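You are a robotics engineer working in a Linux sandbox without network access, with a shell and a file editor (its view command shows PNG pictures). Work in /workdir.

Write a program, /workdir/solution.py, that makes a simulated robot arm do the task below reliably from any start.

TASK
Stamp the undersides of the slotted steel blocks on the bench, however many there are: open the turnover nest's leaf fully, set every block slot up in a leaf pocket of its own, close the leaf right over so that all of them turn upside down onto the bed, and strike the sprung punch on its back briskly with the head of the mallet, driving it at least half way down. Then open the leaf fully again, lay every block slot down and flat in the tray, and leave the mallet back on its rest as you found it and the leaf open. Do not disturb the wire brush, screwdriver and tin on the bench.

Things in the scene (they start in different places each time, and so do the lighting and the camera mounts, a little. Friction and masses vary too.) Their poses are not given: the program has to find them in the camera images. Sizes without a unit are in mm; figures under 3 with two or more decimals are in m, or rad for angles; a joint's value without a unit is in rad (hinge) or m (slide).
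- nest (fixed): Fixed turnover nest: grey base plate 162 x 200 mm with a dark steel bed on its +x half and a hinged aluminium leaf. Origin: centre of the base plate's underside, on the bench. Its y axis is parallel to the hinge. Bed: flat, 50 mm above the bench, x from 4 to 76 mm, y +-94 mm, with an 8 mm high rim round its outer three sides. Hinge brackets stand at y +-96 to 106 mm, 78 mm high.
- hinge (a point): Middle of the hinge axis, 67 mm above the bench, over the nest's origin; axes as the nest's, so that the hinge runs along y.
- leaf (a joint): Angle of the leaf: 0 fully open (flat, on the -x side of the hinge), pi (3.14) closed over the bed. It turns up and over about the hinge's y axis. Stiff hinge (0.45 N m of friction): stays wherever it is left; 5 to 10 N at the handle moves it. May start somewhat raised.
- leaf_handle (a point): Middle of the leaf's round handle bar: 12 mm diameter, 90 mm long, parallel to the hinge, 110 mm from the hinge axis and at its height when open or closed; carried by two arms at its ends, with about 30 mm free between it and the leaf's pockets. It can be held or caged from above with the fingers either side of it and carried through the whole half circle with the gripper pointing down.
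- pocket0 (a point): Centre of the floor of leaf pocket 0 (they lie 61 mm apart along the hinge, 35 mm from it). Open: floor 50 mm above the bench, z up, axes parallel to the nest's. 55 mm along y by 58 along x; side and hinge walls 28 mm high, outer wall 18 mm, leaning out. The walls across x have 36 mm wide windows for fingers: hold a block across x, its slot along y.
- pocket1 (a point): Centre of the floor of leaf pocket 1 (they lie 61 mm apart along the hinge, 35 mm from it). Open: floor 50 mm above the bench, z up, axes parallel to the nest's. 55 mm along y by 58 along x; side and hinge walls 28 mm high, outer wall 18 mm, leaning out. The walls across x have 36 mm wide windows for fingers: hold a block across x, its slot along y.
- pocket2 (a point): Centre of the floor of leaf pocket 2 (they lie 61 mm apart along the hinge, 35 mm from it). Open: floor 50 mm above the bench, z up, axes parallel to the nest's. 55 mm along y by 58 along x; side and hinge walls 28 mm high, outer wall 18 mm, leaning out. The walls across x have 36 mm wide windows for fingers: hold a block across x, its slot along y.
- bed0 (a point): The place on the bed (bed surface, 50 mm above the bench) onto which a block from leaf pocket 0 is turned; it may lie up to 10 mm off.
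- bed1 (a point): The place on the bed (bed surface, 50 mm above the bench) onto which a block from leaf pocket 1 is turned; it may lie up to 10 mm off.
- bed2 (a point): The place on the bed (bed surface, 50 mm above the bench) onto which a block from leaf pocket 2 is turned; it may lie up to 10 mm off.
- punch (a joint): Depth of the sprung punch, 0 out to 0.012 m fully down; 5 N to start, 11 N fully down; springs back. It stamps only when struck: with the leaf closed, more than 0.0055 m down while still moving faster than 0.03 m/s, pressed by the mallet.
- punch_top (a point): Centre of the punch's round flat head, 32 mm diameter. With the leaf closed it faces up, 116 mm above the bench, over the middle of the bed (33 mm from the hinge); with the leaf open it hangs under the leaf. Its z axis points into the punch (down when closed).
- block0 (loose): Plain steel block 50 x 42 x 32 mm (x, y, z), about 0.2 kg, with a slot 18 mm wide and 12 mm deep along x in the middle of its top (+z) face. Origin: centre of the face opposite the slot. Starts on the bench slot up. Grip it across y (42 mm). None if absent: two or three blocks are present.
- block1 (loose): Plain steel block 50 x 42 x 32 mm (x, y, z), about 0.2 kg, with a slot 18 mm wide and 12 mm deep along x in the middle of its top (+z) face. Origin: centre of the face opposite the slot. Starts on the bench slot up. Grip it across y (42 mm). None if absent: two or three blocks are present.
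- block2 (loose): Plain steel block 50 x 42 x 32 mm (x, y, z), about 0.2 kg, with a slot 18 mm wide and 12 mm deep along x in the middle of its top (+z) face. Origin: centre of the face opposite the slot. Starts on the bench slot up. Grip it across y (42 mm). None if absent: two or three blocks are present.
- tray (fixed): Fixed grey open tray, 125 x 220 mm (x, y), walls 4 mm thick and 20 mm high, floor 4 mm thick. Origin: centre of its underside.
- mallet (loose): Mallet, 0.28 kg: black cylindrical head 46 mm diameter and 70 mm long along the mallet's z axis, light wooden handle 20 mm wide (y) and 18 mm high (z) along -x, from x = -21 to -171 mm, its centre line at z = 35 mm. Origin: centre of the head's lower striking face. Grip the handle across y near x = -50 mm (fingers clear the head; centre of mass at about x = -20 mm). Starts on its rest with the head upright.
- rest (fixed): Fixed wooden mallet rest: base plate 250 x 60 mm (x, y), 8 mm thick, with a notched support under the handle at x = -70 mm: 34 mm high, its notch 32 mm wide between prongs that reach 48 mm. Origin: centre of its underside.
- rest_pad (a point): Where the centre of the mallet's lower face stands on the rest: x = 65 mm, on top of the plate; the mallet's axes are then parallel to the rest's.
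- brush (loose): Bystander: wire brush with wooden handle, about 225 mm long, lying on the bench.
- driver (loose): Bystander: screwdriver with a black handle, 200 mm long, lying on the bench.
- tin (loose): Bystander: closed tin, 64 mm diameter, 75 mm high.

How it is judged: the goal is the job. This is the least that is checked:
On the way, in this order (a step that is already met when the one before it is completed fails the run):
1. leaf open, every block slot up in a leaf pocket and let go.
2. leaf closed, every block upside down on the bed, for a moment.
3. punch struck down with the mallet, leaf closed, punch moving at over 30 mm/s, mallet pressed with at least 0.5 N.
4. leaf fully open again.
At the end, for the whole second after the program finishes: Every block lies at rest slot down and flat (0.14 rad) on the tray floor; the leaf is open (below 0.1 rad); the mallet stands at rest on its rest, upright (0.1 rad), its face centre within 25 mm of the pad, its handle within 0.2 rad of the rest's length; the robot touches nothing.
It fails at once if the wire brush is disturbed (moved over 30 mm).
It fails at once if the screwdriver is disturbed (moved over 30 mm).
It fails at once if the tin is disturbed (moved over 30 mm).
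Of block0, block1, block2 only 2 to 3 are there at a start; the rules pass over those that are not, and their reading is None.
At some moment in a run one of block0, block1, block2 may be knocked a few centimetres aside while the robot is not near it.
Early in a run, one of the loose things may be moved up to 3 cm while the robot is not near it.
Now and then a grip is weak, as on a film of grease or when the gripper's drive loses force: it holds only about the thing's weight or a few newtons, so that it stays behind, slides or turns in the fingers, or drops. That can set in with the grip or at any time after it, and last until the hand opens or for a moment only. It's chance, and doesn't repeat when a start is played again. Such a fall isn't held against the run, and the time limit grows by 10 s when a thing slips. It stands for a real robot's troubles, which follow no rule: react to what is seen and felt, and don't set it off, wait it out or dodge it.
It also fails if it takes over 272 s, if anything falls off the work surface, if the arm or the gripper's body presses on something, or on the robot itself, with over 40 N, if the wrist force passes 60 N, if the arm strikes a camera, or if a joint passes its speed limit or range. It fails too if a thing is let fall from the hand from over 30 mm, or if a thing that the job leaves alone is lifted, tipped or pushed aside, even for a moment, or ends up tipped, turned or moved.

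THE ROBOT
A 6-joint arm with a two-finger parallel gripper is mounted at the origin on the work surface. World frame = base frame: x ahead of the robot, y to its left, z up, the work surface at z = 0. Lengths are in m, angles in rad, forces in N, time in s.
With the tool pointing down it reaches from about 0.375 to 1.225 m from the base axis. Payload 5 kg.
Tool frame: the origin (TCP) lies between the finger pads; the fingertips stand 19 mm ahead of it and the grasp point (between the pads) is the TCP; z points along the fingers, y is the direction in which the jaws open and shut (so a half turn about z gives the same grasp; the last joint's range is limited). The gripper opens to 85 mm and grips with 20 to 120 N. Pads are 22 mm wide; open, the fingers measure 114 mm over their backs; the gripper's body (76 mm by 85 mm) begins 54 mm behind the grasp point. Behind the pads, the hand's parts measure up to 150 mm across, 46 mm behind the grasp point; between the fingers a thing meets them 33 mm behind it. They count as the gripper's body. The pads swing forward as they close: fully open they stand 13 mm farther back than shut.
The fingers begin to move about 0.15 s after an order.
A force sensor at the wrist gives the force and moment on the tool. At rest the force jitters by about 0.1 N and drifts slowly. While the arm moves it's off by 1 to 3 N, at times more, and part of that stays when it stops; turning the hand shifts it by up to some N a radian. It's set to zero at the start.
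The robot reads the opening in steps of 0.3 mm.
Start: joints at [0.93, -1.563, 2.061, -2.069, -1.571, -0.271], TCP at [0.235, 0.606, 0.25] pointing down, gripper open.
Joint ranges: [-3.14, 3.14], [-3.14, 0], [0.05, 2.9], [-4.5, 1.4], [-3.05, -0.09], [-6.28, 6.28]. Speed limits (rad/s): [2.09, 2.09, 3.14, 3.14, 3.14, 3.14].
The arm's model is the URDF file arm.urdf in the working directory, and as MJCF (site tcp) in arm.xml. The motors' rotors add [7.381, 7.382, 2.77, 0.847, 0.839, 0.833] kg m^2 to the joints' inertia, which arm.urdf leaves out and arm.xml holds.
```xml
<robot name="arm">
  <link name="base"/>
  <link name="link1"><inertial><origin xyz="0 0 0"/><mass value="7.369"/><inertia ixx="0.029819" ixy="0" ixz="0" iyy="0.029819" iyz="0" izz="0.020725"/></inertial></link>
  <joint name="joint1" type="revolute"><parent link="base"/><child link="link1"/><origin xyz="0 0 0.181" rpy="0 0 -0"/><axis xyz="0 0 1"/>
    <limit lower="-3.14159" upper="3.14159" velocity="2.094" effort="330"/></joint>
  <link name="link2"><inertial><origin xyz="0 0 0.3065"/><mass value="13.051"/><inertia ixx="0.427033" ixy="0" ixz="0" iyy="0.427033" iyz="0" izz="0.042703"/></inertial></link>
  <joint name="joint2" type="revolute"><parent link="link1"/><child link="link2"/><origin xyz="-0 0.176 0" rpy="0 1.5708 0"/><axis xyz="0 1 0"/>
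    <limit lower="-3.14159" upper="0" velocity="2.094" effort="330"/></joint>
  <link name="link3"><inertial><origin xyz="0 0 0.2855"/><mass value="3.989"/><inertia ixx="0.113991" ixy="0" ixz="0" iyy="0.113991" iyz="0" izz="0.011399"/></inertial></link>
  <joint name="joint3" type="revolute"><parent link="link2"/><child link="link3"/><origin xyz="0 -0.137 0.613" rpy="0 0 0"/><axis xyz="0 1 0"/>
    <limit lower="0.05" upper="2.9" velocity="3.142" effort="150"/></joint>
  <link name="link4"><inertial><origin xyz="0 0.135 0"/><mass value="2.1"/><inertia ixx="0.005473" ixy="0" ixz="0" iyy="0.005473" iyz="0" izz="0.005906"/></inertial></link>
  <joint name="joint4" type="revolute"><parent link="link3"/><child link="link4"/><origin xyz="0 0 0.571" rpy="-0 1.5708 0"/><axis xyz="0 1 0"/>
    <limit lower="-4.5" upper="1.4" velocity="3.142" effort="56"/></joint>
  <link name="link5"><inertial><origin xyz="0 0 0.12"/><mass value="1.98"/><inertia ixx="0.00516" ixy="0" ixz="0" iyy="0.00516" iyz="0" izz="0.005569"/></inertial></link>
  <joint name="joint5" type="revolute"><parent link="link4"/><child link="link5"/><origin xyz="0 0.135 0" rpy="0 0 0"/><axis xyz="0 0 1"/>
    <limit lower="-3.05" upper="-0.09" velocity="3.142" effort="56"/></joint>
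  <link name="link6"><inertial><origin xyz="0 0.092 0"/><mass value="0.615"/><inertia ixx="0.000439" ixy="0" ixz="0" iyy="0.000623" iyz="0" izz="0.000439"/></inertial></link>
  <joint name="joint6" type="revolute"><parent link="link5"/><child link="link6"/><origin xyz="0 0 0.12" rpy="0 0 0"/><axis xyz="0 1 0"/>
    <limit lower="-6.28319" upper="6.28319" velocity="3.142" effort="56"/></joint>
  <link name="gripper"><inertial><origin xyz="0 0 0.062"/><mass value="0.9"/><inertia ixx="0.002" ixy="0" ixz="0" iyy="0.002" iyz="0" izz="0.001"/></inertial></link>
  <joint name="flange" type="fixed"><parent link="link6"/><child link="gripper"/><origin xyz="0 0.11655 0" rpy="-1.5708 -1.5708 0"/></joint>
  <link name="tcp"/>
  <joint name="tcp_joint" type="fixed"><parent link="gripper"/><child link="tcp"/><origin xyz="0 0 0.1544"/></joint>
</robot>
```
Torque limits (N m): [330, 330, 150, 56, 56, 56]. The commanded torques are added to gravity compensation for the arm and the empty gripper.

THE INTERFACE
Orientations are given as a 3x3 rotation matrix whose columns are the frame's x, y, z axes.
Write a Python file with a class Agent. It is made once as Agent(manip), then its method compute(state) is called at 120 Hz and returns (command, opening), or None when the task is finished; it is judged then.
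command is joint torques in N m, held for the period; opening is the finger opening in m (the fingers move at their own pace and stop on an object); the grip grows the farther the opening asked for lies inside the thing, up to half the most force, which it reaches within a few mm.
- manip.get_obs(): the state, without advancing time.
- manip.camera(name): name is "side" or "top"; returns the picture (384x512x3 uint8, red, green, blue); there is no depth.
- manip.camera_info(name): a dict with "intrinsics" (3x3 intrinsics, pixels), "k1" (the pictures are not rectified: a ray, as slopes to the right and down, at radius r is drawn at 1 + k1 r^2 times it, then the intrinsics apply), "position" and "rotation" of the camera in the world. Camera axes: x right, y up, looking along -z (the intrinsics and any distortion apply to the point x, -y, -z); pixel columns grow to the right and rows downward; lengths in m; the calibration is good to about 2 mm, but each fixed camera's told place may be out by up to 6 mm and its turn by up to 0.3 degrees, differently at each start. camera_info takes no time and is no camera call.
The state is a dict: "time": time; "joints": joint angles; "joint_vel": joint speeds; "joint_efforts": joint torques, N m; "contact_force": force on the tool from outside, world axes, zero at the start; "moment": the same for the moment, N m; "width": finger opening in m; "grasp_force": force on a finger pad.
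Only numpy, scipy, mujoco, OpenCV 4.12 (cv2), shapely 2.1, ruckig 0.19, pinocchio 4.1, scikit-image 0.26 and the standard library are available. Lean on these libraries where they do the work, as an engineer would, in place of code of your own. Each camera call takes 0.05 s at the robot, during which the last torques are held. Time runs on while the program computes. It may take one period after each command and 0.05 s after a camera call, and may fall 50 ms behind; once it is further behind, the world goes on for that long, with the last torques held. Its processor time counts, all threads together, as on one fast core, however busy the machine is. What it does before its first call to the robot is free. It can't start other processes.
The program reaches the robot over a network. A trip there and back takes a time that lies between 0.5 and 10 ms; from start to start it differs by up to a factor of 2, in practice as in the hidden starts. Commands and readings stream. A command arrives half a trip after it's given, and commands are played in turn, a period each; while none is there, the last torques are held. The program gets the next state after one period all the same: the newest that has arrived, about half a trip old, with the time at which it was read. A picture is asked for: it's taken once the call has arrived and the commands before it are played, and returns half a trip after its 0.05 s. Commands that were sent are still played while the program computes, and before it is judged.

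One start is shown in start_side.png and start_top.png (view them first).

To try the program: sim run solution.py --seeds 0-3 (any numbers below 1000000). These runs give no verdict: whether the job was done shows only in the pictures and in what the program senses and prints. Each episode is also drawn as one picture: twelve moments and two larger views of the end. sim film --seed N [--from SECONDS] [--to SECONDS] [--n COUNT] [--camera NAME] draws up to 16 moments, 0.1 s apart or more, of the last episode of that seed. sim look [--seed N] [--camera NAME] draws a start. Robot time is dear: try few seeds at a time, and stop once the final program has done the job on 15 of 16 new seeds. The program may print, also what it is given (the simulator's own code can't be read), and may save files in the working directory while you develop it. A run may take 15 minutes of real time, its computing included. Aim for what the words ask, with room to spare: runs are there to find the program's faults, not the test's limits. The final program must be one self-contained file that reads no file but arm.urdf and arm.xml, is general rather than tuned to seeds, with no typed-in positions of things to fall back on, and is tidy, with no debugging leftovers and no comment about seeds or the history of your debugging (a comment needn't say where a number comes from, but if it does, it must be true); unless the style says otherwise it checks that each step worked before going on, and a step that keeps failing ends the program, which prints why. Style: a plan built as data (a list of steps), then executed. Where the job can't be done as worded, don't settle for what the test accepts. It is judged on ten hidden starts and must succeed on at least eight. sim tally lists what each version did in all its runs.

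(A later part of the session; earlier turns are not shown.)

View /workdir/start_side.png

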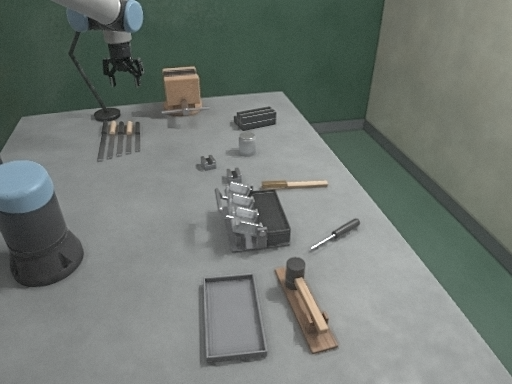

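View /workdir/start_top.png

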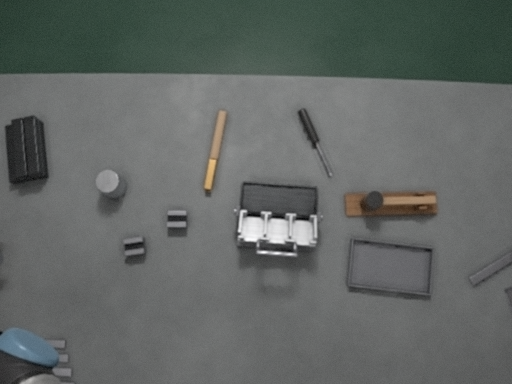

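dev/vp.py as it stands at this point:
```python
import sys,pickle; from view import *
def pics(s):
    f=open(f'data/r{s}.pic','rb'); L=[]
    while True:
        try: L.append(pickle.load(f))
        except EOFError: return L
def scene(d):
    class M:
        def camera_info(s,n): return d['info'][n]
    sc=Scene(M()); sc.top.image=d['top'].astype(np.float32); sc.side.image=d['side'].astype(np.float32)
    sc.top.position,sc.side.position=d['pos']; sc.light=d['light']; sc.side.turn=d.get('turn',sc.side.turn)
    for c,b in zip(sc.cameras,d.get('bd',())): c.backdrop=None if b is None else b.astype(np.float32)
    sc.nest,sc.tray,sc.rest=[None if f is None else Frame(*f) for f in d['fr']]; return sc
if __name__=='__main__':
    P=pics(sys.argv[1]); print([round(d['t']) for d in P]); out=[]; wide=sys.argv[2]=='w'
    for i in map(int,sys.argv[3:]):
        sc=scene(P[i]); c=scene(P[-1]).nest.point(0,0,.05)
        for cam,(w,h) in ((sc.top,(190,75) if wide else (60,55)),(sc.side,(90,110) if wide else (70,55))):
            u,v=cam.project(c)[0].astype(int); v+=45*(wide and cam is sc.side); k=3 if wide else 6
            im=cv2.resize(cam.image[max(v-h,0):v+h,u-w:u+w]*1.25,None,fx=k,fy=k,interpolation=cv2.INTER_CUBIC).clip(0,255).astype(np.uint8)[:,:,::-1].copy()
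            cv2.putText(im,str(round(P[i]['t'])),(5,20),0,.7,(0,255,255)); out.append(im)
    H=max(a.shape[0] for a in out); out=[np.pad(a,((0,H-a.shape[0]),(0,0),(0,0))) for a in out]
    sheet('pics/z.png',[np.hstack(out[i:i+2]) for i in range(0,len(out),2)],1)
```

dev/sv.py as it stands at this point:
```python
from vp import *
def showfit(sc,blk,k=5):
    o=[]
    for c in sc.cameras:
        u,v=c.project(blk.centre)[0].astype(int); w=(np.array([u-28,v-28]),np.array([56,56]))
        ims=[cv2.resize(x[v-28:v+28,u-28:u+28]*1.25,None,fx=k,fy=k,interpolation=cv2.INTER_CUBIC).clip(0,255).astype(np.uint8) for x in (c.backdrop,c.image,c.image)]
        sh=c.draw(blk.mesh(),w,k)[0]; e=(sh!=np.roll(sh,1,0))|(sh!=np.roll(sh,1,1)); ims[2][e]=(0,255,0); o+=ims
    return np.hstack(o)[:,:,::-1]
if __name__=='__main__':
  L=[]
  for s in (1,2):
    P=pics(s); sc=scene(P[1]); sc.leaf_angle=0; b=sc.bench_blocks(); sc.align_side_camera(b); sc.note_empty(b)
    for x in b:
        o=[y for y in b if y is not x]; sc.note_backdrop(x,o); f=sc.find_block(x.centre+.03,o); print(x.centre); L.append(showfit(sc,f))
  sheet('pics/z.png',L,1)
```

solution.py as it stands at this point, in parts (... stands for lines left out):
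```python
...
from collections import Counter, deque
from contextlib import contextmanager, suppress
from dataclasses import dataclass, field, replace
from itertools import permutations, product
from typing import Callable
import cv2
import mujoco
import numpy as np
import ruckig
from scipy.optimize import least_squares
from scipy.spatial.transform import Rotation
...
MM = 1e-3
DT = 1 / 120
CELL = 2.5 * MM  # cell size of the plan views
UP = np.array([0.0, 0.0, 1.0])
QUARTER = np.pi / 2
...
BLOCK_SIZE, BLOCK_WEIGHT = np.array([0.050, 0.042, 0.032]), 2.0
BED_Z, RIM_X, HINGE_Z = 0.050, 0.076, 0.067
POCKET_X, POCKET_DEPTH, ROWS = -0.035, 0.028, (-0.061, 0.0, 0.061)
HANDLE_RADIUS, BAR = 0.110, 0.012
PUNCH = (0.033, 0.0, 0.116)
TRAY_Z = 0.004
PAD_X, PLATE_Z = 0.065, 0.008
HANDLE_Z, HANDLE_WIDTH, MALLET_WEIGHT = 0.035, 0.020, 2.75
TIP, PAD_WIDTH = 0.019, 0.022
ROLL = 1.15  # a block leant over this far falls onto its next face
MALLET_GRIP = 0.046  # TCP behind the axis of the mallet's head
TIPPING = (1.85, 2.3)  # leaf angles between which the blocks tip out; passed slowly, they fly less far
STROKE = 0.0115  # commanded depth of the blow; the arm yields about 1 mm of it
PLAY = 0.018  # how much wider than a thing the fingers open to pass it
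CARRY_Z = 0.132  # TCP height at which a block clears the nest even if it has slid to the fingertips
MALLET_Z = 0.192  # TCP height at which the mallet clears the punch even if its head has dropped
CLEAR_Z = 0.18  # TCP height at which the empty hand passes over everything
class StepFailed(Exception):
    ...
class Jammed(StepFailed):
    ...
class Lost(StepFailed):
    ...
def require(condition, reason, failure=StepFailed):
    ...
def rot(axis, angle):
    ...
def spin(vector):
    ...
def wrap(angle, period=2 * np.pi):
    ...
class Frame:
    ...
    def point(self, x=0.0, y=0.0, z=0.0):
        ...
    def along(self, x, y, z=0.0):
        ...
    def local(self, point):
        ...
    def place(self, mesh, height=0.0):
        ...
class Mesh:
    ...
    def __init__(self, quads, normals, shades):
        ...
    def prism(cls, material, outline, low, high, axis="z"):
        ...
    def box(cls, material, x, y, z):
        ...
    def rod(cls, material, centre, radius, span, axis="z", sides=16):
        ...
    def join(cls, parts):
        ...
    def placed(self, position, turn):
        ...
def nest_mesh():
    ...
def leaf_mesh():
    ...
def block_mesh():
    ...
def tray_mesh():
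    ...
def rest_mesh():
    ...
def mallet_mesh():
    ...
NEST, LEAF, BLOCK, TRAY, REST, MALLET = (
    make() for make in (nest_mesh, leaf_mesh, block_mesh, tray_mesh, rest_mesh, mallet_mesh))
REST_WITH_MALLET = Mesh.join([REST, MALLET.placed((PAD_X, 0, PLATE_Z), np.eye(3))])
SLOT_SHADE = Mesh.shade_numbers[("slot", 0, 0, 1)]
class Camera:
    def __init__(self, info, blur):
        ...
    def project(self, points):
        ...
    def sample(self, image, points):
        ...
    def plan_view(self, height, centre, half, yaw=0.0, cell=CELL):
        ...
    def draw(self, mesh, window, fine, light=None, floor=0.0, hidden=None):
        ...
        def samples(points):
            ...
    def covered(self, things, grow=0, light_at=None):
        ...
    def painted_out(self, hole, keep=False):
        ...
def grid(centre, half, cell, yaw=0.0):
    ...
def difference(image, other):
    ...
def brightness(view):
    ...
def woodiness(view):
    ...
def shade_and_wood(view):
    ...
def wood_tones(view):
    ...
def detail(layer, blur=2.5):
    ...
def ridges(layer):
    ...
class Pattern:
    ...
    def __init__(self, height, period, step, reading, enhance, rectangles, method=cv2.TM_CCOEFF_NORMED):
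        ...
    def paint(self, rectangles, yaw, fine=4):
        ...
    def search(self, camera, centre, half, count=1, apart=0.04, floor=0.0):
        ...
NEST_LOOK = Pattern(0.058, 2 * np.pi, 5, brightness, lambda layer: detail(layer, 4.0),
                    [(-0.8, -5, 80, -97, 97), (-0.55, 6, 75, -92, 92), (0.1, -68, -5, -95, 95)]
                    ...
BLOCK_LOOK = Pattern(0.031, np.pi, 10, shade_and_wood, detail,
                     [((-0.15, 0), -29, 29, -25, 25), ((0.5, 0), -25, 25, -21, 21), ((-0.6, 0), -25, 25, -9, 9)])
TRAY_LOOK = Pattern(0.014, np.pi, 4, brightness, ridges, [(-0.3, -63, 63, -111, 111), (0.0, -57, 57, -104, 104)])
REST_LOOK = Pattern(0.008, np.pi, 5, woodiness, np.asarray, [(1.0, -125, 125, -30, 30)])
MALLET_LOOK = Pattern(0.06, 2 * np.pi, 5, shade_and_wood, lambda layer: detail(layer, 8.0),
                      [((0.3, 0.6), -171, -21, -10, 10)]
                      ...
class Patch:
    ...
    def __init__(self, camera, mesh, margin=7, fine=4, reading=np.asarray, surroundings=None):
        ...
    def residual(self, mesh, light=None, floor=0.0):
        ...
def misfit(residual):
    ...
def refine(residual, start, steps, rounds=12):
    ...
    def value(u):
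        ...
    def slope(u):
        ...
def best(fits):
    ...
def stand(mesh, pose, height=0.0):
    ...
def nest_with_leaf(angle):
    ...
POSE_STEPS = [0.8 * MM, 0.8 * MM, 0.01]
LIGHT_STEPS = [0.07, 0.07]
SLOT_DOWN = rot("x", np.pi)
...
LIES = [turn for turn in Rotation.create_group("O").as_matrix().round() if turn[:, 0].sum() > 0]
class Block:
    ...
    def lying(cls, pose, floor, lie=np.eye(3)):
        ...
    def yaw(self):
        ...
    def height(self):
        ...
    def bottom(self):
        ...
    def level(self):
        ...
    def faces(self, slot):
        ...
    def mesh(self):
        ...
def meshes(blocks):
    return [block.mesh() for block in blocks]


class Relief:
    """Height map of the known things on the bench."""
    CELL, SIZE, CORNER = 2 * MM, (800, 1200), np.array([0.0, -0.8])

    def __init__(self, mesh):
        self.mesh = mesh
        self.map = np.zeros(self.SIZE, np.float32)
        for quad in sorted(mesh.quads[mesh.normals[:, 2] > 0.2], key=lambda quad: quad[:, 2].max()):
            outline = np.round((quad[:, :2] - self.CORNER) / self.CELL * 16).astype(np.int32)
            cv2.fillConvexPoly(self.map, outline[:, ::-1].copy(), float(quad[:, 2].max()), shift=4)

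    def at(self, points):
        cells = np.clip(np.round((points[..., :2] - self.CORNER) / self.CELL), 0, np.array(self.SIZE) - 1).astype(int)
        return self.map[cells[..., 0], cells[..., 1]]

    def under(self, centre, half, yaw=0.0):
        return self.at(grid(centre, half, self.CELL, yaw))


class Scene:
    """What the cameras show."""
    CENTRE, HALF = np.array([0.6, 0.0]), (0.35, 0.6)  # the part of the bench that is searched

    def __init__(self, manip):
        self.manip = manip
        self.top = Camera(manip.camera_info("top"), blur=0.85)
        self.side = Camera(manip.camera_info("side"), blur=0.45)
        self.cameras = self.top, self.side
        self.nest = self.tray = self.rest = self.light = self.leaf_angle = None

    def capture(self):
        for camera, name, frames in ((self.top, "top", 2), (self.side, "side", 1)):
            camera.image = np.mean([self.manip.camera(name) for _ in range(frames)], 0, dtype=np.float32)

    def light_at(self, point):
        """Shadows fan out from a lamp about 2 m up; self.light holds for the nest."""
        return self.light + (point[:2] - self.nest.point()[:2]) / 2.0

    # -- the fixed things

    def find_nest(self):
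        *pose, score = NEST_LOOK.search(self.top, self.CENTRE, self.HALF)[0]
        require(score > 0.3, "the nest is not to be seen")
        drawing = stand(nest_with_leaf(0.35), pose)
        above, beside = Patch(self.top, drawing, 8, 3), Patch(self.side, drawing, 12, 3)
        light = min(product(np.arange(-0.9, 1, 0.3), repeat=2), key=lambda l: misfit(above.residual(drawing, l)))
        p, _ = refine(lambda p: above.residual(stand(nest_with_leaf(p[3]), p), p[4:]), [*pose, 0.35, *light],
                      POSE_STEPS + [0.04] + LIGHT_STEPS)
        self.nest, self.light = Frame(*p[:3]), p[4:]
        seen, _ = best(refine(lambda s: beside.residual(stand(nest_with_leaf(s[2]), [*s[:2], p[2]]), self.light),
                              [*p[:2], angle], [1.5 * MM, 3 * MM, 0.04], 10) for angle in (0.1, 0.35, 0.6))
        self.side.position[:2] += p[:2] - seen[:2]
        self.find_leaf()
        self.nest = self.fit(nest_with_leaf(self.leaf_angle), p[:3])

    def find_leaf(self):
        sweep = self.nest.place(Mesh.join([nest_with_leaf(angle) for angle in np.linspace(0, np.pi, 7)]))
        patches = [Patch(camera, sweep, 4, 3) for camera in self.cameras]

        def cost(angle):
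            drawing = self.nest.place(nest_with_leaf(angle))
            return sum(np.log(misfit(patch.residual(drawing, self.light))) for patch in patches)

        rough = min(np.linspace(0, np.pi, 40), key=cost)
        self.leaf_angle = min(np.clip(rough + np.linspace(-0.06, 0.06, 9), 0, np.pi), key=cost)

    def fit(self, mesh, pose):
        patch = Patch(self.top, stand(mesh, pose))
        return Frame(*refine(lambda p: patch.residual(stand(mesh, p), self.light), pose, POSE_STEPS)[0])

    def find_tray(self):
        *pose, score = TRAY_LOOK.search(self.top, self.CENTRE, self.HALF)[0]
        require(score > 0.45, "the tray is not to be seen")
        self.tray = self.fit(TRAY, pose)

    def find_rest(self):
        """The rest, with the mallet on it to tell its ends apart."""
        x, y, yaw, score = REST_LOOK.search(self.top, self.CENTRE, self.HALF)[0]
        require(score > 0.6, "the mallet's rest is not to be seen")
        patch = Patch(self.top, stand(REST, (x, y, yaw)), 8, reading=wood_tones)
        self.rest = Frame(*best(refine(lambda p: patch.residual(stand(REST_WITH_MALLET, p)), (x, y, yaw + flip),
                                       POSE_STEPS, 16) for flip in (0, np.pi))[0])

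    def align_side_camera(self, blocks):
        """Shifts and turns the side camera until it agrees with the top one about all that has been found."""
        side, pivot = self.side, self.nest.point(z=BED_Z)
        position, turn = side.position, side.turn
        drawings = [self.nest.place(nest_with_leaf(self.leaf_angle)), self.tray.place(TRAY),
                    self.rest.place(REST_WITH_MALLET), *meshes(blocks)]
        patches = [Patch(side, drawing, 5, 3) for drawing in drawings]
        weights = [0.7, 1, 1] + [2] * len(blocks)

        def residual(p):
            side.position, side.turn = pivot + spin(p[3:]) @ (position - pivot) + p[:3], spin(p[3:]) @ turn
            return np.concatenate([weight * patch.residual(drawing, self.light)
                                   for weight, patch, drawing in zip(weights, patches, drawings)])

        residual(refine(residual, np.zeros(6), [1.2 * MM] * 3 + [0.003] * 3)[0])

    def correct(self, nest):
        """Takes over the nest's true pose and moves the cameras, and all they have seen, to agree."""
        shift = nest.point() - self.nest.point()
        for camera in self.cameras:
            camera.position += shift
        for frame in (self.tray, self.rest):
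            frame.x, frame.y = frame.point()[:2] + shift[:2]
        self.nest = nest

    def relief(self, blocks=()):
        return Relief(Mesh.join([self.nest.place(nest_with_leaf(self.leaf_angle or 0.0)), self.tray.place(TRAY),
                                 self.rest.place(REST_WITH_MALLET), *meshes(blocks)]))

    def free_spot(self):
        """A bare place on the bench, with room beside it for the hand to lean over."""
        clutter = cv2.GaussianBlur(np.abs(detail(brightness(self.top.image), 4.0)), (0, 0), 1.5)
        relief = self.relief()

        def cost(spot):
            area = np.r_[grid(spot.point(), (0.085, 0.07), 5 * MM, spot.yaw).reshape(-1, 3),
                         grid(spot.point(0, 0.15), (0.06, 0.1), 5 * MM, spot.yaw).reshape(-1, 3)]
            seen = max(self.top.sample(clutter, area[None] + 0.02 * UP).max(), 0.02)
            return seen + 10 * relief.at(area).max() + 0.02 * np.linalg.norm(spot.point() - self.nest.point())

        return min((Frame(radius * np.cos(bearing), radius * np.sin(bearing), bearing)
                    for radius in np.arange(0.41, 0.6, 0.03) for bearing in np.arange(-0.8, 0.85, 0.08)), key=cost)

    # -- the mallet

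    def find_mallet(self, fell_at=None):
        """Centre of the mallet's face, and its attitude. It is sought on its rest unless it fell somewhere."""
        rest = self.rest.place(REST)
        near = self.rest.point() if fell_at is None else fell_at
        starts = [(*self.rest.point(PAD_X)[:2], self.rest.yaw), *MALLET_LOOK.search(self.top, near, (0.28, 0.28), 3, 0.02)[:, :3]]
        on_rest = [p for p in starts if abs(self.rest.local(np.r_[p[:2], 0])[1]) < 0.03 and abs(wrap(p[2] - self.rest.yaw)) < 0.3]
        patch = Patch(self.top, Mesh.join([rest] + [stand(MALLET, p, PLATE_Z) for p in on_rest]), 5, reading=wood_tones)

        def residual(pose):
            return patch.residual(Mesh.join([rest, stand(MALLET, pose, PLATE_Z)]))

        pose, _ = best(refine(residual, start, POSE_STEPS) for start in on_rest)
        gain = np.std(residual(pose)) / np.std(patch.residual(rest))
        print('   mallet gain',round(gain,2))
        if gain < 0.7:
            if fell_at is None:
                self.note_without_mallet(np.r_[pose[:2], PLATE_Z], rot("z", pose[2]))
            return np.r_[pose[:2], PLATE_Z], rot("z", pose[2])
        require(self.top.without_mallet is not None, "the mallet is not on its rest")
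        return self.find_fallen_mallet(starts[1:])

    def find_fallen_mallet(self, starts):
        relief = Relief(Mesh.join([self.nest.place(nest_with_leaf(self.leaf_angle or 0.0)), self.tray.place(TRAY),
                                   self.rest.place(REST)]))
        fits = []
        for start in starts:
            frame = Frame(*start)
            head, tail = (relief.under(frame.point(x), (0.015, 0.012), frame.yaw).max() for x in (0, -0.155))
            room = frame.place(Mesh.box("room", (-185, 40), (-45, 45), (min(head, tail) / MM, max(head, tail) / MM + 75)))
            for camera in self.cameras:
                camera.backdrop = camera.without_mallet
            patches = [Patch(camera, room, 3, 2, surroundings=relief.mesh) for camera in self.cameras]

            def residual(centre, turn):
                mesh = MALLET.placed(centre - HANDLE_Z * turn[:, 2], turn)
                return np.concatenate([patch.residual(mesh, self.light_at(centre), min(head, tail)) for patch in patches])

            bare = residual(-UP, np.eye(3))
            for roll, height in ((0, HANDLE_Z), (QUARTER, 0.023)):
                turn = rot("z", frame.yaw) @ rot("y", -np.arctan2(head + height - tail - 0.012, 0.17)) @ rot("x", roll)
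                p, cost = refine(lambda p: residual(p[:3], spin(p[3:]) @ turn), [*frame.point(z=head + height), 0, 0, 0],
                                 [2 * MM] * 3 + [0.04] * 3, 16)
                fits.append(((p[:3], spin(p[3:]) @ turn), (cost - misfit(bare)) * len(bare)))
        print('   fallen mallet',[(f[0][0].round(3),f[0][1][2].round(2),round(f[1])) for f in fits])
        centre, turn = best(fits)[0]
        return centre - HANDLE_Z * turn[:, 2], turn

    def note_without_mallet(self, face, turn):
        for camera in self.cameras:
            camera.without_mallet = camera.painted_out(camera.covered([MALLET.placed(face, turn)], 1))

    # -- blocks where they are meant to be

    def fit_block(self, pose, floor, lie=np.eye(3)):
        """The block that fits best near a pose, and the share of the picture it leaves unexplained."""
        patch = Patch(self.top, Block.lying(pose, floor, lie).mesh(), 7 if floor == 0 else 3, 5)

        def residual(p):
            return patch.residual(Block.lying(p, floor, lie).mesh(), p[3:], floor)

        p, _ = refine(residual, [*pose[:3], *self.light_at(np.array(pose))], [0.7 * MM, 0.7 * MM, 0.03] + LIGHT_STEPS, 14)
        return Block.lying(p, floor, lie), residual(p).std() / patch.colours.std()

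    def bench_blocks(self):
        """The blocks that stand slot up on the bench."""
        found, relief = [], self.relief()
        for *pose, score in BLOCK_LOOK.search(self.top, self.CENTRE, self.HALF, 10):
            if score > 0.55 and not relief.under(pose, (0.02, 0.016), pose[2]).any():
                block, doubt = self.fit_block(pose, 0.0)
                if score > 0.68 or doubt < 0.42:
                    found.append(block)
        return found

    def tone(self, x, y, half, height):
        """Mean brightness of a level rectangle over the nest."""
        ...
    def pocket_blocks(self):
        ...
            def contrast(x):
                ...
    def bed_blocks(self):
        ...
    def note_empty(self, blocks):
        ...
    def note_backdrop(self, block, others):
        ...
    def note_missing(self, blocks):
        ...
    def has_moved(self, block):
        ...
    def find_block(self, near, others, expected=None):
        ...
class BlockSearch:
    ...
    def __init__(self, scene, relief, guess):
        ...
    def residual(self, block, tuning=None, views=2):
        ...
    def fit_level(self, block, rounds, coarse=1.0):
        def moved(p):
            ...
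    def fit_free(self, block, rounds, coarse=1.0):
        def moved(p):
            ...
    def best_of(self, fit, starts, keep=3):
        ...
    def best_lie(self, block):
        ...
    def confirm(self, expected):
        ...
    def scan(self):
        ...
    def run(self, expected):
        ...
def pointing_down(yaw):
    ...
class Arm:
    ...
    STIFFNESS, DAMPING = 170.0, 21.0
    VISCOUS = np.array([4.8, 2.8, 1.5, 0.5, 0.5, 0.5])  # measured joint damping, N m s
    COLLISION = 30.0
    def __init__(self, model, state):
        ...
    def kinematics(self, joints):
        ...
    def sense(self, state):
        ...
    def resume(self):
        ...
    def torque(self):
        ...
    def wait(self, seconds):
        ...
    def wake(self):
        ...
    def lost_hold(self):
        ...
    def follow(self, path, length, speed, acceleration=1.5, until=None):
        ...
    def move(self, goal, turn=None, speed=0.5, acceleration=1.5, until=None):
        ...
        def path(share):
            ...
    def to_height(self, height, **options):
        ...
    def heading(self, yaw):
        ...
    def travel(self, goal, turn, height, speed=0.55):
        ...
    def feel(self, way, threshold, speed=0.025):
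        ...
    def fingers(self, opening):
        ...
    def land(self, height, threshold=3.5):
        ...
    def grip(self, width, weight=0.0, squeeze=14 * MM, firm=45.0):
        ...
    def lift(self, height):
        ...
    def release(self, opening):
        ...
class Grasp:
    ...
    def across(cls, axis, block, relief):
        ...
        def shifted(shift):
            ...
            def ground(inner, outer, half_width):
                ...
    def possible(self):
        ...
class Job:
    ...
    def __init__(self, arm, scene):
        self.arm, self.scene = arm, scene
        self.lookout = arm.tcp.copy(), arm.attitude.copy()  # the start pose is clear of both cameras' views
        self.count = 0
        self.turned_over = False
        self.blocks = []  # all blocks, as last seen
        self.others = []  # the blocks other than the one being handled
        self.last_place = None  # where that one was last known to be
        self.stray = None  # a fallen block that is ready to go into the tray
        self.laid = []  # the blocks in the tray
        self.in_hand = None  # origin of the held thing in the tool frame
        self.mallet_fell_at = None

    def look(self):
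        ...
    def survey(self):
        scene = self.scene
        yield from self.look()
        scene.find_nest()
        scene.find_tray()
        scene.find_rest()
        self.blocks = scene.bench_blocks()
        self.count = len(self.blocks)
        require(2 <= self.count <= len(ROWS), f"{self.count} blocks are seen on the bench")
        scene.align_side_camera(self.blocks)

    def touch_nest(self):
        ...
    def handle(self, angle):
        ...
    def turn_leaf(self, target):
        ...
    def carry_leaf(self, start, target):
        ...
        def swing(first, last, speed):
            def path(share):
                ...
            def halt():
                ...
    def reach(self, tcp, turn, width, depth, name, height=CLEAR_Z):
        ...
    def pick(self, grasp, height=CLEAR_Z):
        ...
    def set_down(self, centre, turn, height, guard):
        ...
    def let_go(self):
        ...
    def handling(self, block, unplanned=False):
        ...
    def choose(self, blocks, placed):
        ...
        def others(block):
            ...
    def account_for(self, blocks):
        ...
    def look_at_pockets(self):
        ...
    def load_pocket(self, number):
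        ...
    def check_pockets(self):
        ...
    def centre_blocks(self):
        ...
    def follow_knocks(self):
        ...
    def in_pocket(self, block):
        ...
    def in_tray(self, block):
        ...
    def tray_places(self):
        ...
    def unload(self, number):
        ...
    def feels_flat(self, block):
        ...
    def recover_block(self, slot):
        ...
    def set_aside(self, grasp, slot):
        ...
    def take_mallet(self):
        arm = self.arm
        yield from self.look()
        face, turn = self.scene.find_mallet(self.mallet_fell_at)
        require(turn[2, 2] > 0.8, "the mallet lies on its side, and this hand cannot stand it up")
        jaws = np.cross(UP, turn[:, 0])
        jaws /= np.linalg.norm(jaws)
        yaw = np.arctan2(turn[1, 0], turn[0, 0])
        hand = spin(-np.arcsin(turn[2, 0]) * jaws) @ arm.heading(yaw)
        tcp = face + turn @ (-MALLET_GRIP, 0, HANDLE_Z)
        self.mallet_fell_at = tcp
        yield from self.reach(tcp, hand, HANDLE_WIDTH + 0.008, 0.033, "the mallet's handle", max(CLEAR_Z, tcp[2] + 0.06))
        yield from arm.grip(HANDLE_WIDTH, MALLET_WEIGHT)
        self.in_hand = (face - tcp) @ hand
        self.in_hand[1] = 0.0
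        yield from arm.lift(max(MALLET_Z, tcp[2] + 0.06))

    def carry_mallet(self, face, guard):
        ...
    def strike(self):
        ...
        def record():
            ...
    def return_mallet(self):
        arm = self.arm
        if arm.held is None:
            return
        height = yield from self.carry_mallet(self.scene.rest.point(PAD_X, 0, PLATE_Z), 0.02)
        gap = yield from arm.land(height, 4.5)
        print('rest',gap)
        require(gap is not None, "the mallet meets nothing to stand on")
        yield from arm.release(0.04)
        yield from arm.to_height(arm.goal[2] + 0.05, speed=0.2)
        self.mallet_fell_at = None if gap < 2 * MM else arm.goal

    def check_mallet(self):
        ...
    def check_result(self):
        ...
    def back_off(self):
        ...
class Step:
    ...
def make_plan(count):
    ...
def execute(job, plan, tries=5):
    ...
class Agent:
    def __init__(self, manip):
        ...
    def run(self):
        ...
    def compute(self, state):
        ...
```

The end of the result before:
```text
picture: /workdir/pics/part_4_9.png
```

```bash
cd /workdir && python - <<'E'
p='dev/b_fit.py'; s=open(p).read()
a=s.index('    def find_mallet(self'); b=s.index('    # -- blocks where they are meant')
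s=s[:a]+'''    def find_mallet(self, fell_at=None):
        """Centre of the mallet's face, and its attitude. It is sought on its rest first."""
        rest = self.rest.place(REST)
        starts = [(*self.rest.point(PAD_X)[:2], self.rest.yaw)]
        starts += [pose for pose in MALLET_LOOK.search(self.top, self.rest.point(), (0.22, 0.22), 3, 0.02)[:, :3]
                   if abs(self.rest.local(np.r_[pose[:2], 0])[1]) < 0.03 and abs(wrap(pose[2] - self.rest.yaw)) < 0.3]
        patch = Patch(self.top, Mesh.join([rest] + [stand(MALLET, p, PLATE_Z) for p in starts]), 5, reading=wood_tones)

        def residual(pose):
            return patch.residual(Mesh.join([rest, stand(MALLET, pose, PLATE_Z)]))

        pose, _ = best(refine(residual, start, POSE_STEPS) for start in starts)
        print('   mallet gain',round(np.std(residual(pose)) / np.std(patch.residual(rest)),2))
        if np.std(residual(pose)) > 0.7 * np.std(patch.residual(rest)):
            return self.find_fallen_mallet(self.rest.point() if fell_at is None else fell_at)
        self.note_without_mallet(pose)
        return np.r_[pose[:2], PLATE_Z], rot("z", pose[2])

    def note_without_mallet(self, pose):
        for camera in self.cameras:
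            camera.without_mallet = camera.painted_out(camera.covered([stand(MALLET, pose, PLATE_Z)], 1))

    def guess_mallet(self, near, relief):
        """Head centre and attitude for which new dark and wooden patches lie on the head and the handle."""
        dark, wooden = [], []
        for camera in self.cameras:
            changed = np.minimum(difference(camera.image, camera.without_mallet) / 15, 1)
            tones = shade_and_wood(camera.image)
            tones -= np.median(tones[::4, ::4], (0, 1))
            dark.append(cv2.blur(changed * (tones[..., 0] < -0.5), (13, 13)))
            wooden.append(cv2.blur(changed * (tones[..., 1] > 0.2), (3, 3)))

        def support(layers, points):
            return sum(camera.sample(layer, points) for camera, layer in zip(self.cameras, layers))

        heads = grid(near, (0.2, 0.2), 5 * MM)
        heads[..., 2] = relief.at(heads)
        heads = np.concatenate([heads + height * UP for height in (0.025, 0.04, 0.06)])
        darkness = support(dark, heads).ravel()
        chosen = np.argsort(-darkness)[:150]
        turns = Rotation.from_euler("ZY", list(product(np.arange(72) * np.pi / 36, np.arange(-1, 0.9, 0.15)))).as_matrix()
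        heads = heads.reshape(-1, 3)[chosen]
        score = darkness[chosen, None] + np.mean([support(wooden, heads[:, None] - along * turns[:, :, 0])
                                                  for along in np.linspace(0.04, 0.16, 5)], 0)
        head, turn = np.unravel_index(score.argmax(), score.shape)
        print('   guess',heads[head].round(3),turns[turn][:,0].round(2),score.max().round(2))
        require(score.max() > 1.5, "the mallet is nowhere to be seen")
        return heads[head], turns[turn]

    def find_fallen_mallet(self, near):
        relief = self.relief(rest=REST)
        head, turn = self.guess_mallet(near, relief)
        room = Mesh.box("room", (-180, 35), (-38, 38), (-38, 38)).placed(head, turn)
        for camera in self.cameras:
            camera.backdrop = camera.without_mallet
        patches = [Patch(camera, room, 3, 2, surroundings=relief.mesh) for camera in self.cameras]

        def posed(p):
            attitude = turn @ Rotation.from_euler("ZYX", p[3:]).as_matrix()
            return p[:3] - HANDLE_Z * attitude[:, 2], attitude

        def residual(p):
            return np.concatenate([patch.residual(MALLET.placed(*posed(p)), self.light_at(head)) for patch in patches])

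        fits = [refine(residual, [*head, 0, 0, roll], [2 * MM] * 3 + [0.03, 0.03, 0.1], 20) for roll in (0, 0.7, -0.7, QUARTER)]
        print('   fallen',[(f[0].round(3),round(f[1],3)) for f in fits])
        p, _ = best(fits)
        return posed(np.r_[p[:5], wrap(p[5], np.pi)])

'''+s[b:]
s=s.replace('''    def relief(self, blocks=()):
        return Relief(Mesh.join([self.nest.place(nest_with_leaf(self.leaf_angle or 0.0)), self.tray.place(TRAY),
                                 self.rest.place(REST_WITH_MALLET), *meshes(blocks)]))''','''    def relief(self, blocks=(), rest=REST_WITH_MALLET):
        return Relief(Mesh.join([self.nest.place(nest_with_leaf(self.leaf_angle or 0.0)), self.tray.place(TRAY),
                                 self.rest.place(rest), *meshes(blocks)]))''')
open(p,'w').write(s)
p='dev/d_job.py'; s=open(p).read()
s=s.replace('''        scene.align_side_camera(self.blocks)
''','''        scene.align_side_camera(self.blocks)
        scene.note_without_mallet((*scene.rest.point(PAD_X)[:2], scene.rest.yaw))
''')
s=s.replace('''        self.mallet_fell_at = None if gap < 2 * MM else arm.goal
''','''        self.mallet_place = arm.goal
        if gap > 2 * MM:
            yield from self.check_mallet()
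''').replace('mallet_fell_at','mallet_place')
s=s.replace("self.mallet_place = None\n","self.mallet_place = None  # where the mallet last left the hand\n")
open(p,'w').write(s)
E
cat dev/a_head.py dev/b_fit.py dev/c_arm.py dev/d_job.py > solution.py; cat dev/sv.py; sed -n 5,12p dev/view.py
cat > dev/t8.py <<'E'
from vp import *
import time
s,k=sys.argv[1],int(sys.argv[2]); P=pics(s); print([round(d['t']) for d in P]); out=[]
e=scene(P[k]); e.leaf_angle=np.pi; e.find_mallet()
for i in map(int,sys.argv[3:]):
    sc=scene(P[i]); sc.leaf_angle=np.pi
    for a,b in zip(sc.cameras,e.cameras): a.without_mallet=b.without_mallet
    t=time.process_time(); f,R=sc.find_mallet(sc.nest.point(0,-.1)); print(time.process_time()-t,f,R.round(2))
    out+=[overlay(c,[MALLET.placed(f,R)],6,15) for c in sc.cameras]
sheet('pics/z.png',out,2)
E
OMP_NUM_THREADS=1 python dev/t8.py 9 1 3 7
```

View /workdir/pics/z.png

```text
from vp import *
def showfit(sc,blk,k=5):
    o=[]
    for c in sc.cameras:
        u,v=c.project(blk.centre)[0].astype(int); w=(np.array([u-28,v-28]),np.array([56,56]))
        ims=[cv2.resize(x[v-28:v+28,u-28:u+28]*1.25,None,fx=k,fy=k,interpolation=cv2.INTER_CUBIC).clip(0,255).astype(np.uint8) for x in (c.backdrop,c.image,c.image)]
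        sh=c.draw(blk.mesh(),w,k)[0]; e=(sh!=np.roll(sh,1,0))|(sh!=np.roll(sh,1,1)); ims[2][e]=(0,255,0); o+=ims
    return np.hstack(o)[:,:,::-1]
if __name__=='__main__':
  L=[]
  for s in (1,2):
    P=pics(s); sc=scene(P[1]); sc.leaf_angle=0; b=sc.bench_blocks(); sc.align_side_camera(b); sc.note_empty(b)
    for x in b:
        o=[y for y in b if y is not x]; sc.note_backdrop(x,o); f=sc.find_block(x.centre+.03,o); print(x.centre); L.append(showfit(sc,f))
  sheet('pics/z.png',L,1)
    im=cv2.resize(cam.image[lo[1]:lo[1]+sz[1],lo[0]:lo[0]+sz[0]]*1.3,None,fx=k,fy=k,interpolation=cv2.INTER_CUBIC).clip(0,255).astype(np.uint8)
    sh=cam.draw(m,P.window,k); e=(sh!=np.roll(sh,1,0))|(sh!=np.roll(sh,1,1)); im[e]=im[e]*.4+np.array([0,150,0])
    return im[:,:,::-1]
def sheet(fn,L,n):
    h=max(a.shape[0] for a in L);w=max(a.shape[1] for a in L)
    L=[np.pad(a,((0,h-a.shape[0]),(0,w-a.shape[1]),(0,0))) for a in L]; L+=[0*L[0]]*(-len(L)%n)
    cv2.imwrite(fn,np.vstack([np.hstack(L[i:i+n]) for i in range(0,len(L),n)]))
[0, 32, 42, 56, 65, 75, 85, 95]
   mallet gain 0.47
   mallet gain 0.96
   guess [ 0.632 -0.084  0.152] [-0.05  0.54  0.84] 3.63
   fallen [(array([ 0.626, -0.076,  0.144,  0.073,  0.091, -0.063]), np.float64(0.898)), (array([ 0.628, -0.068,  0.133,  0.055,  0.18 , -0.008]), np.float64(0.809)), (array([ 0.624, -0.082,  0.147,  0.112,  0.033, -0.425]), np.float64(1.11)), (array([ 0.628, -0.078,  0.143,  0.055,  0.061,  1.386]), np.float64(1.523))]
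0.9791307800000001 [ 0.62646234 -0.0429364   0.10960755] [[-0.11 -0.99  0.05]
 [ 0.67 -0.11 -0.73]
 [ 0.73 -0.05  0.68]]
Traceback (most recent call last):
  File "/workdir/dev/t8.py", line 9, in <module>
    out+=[overlay(c,[MALLET.placed(f,R)],6,15) for c in sc.cameras]
          ~~~~~~~^^^^^^^^^^^^^^^^^^^^^^^^^^^^^
  File "/workdir/dev/view.py", line 6, in overlay
    sh=cam.draw(m,P.window,k); e=(sh!=np.roll(sh,1,0))|(sh!=np.roll(sh,1,1)); im[e]=im[e]*.4+np.array([0,150,0])
                                                                                    ~~^^^
IndexError: boolean index did not match indexed array along axis 0; size of axis is 336 but size of corresponding boolean axis is 2
```

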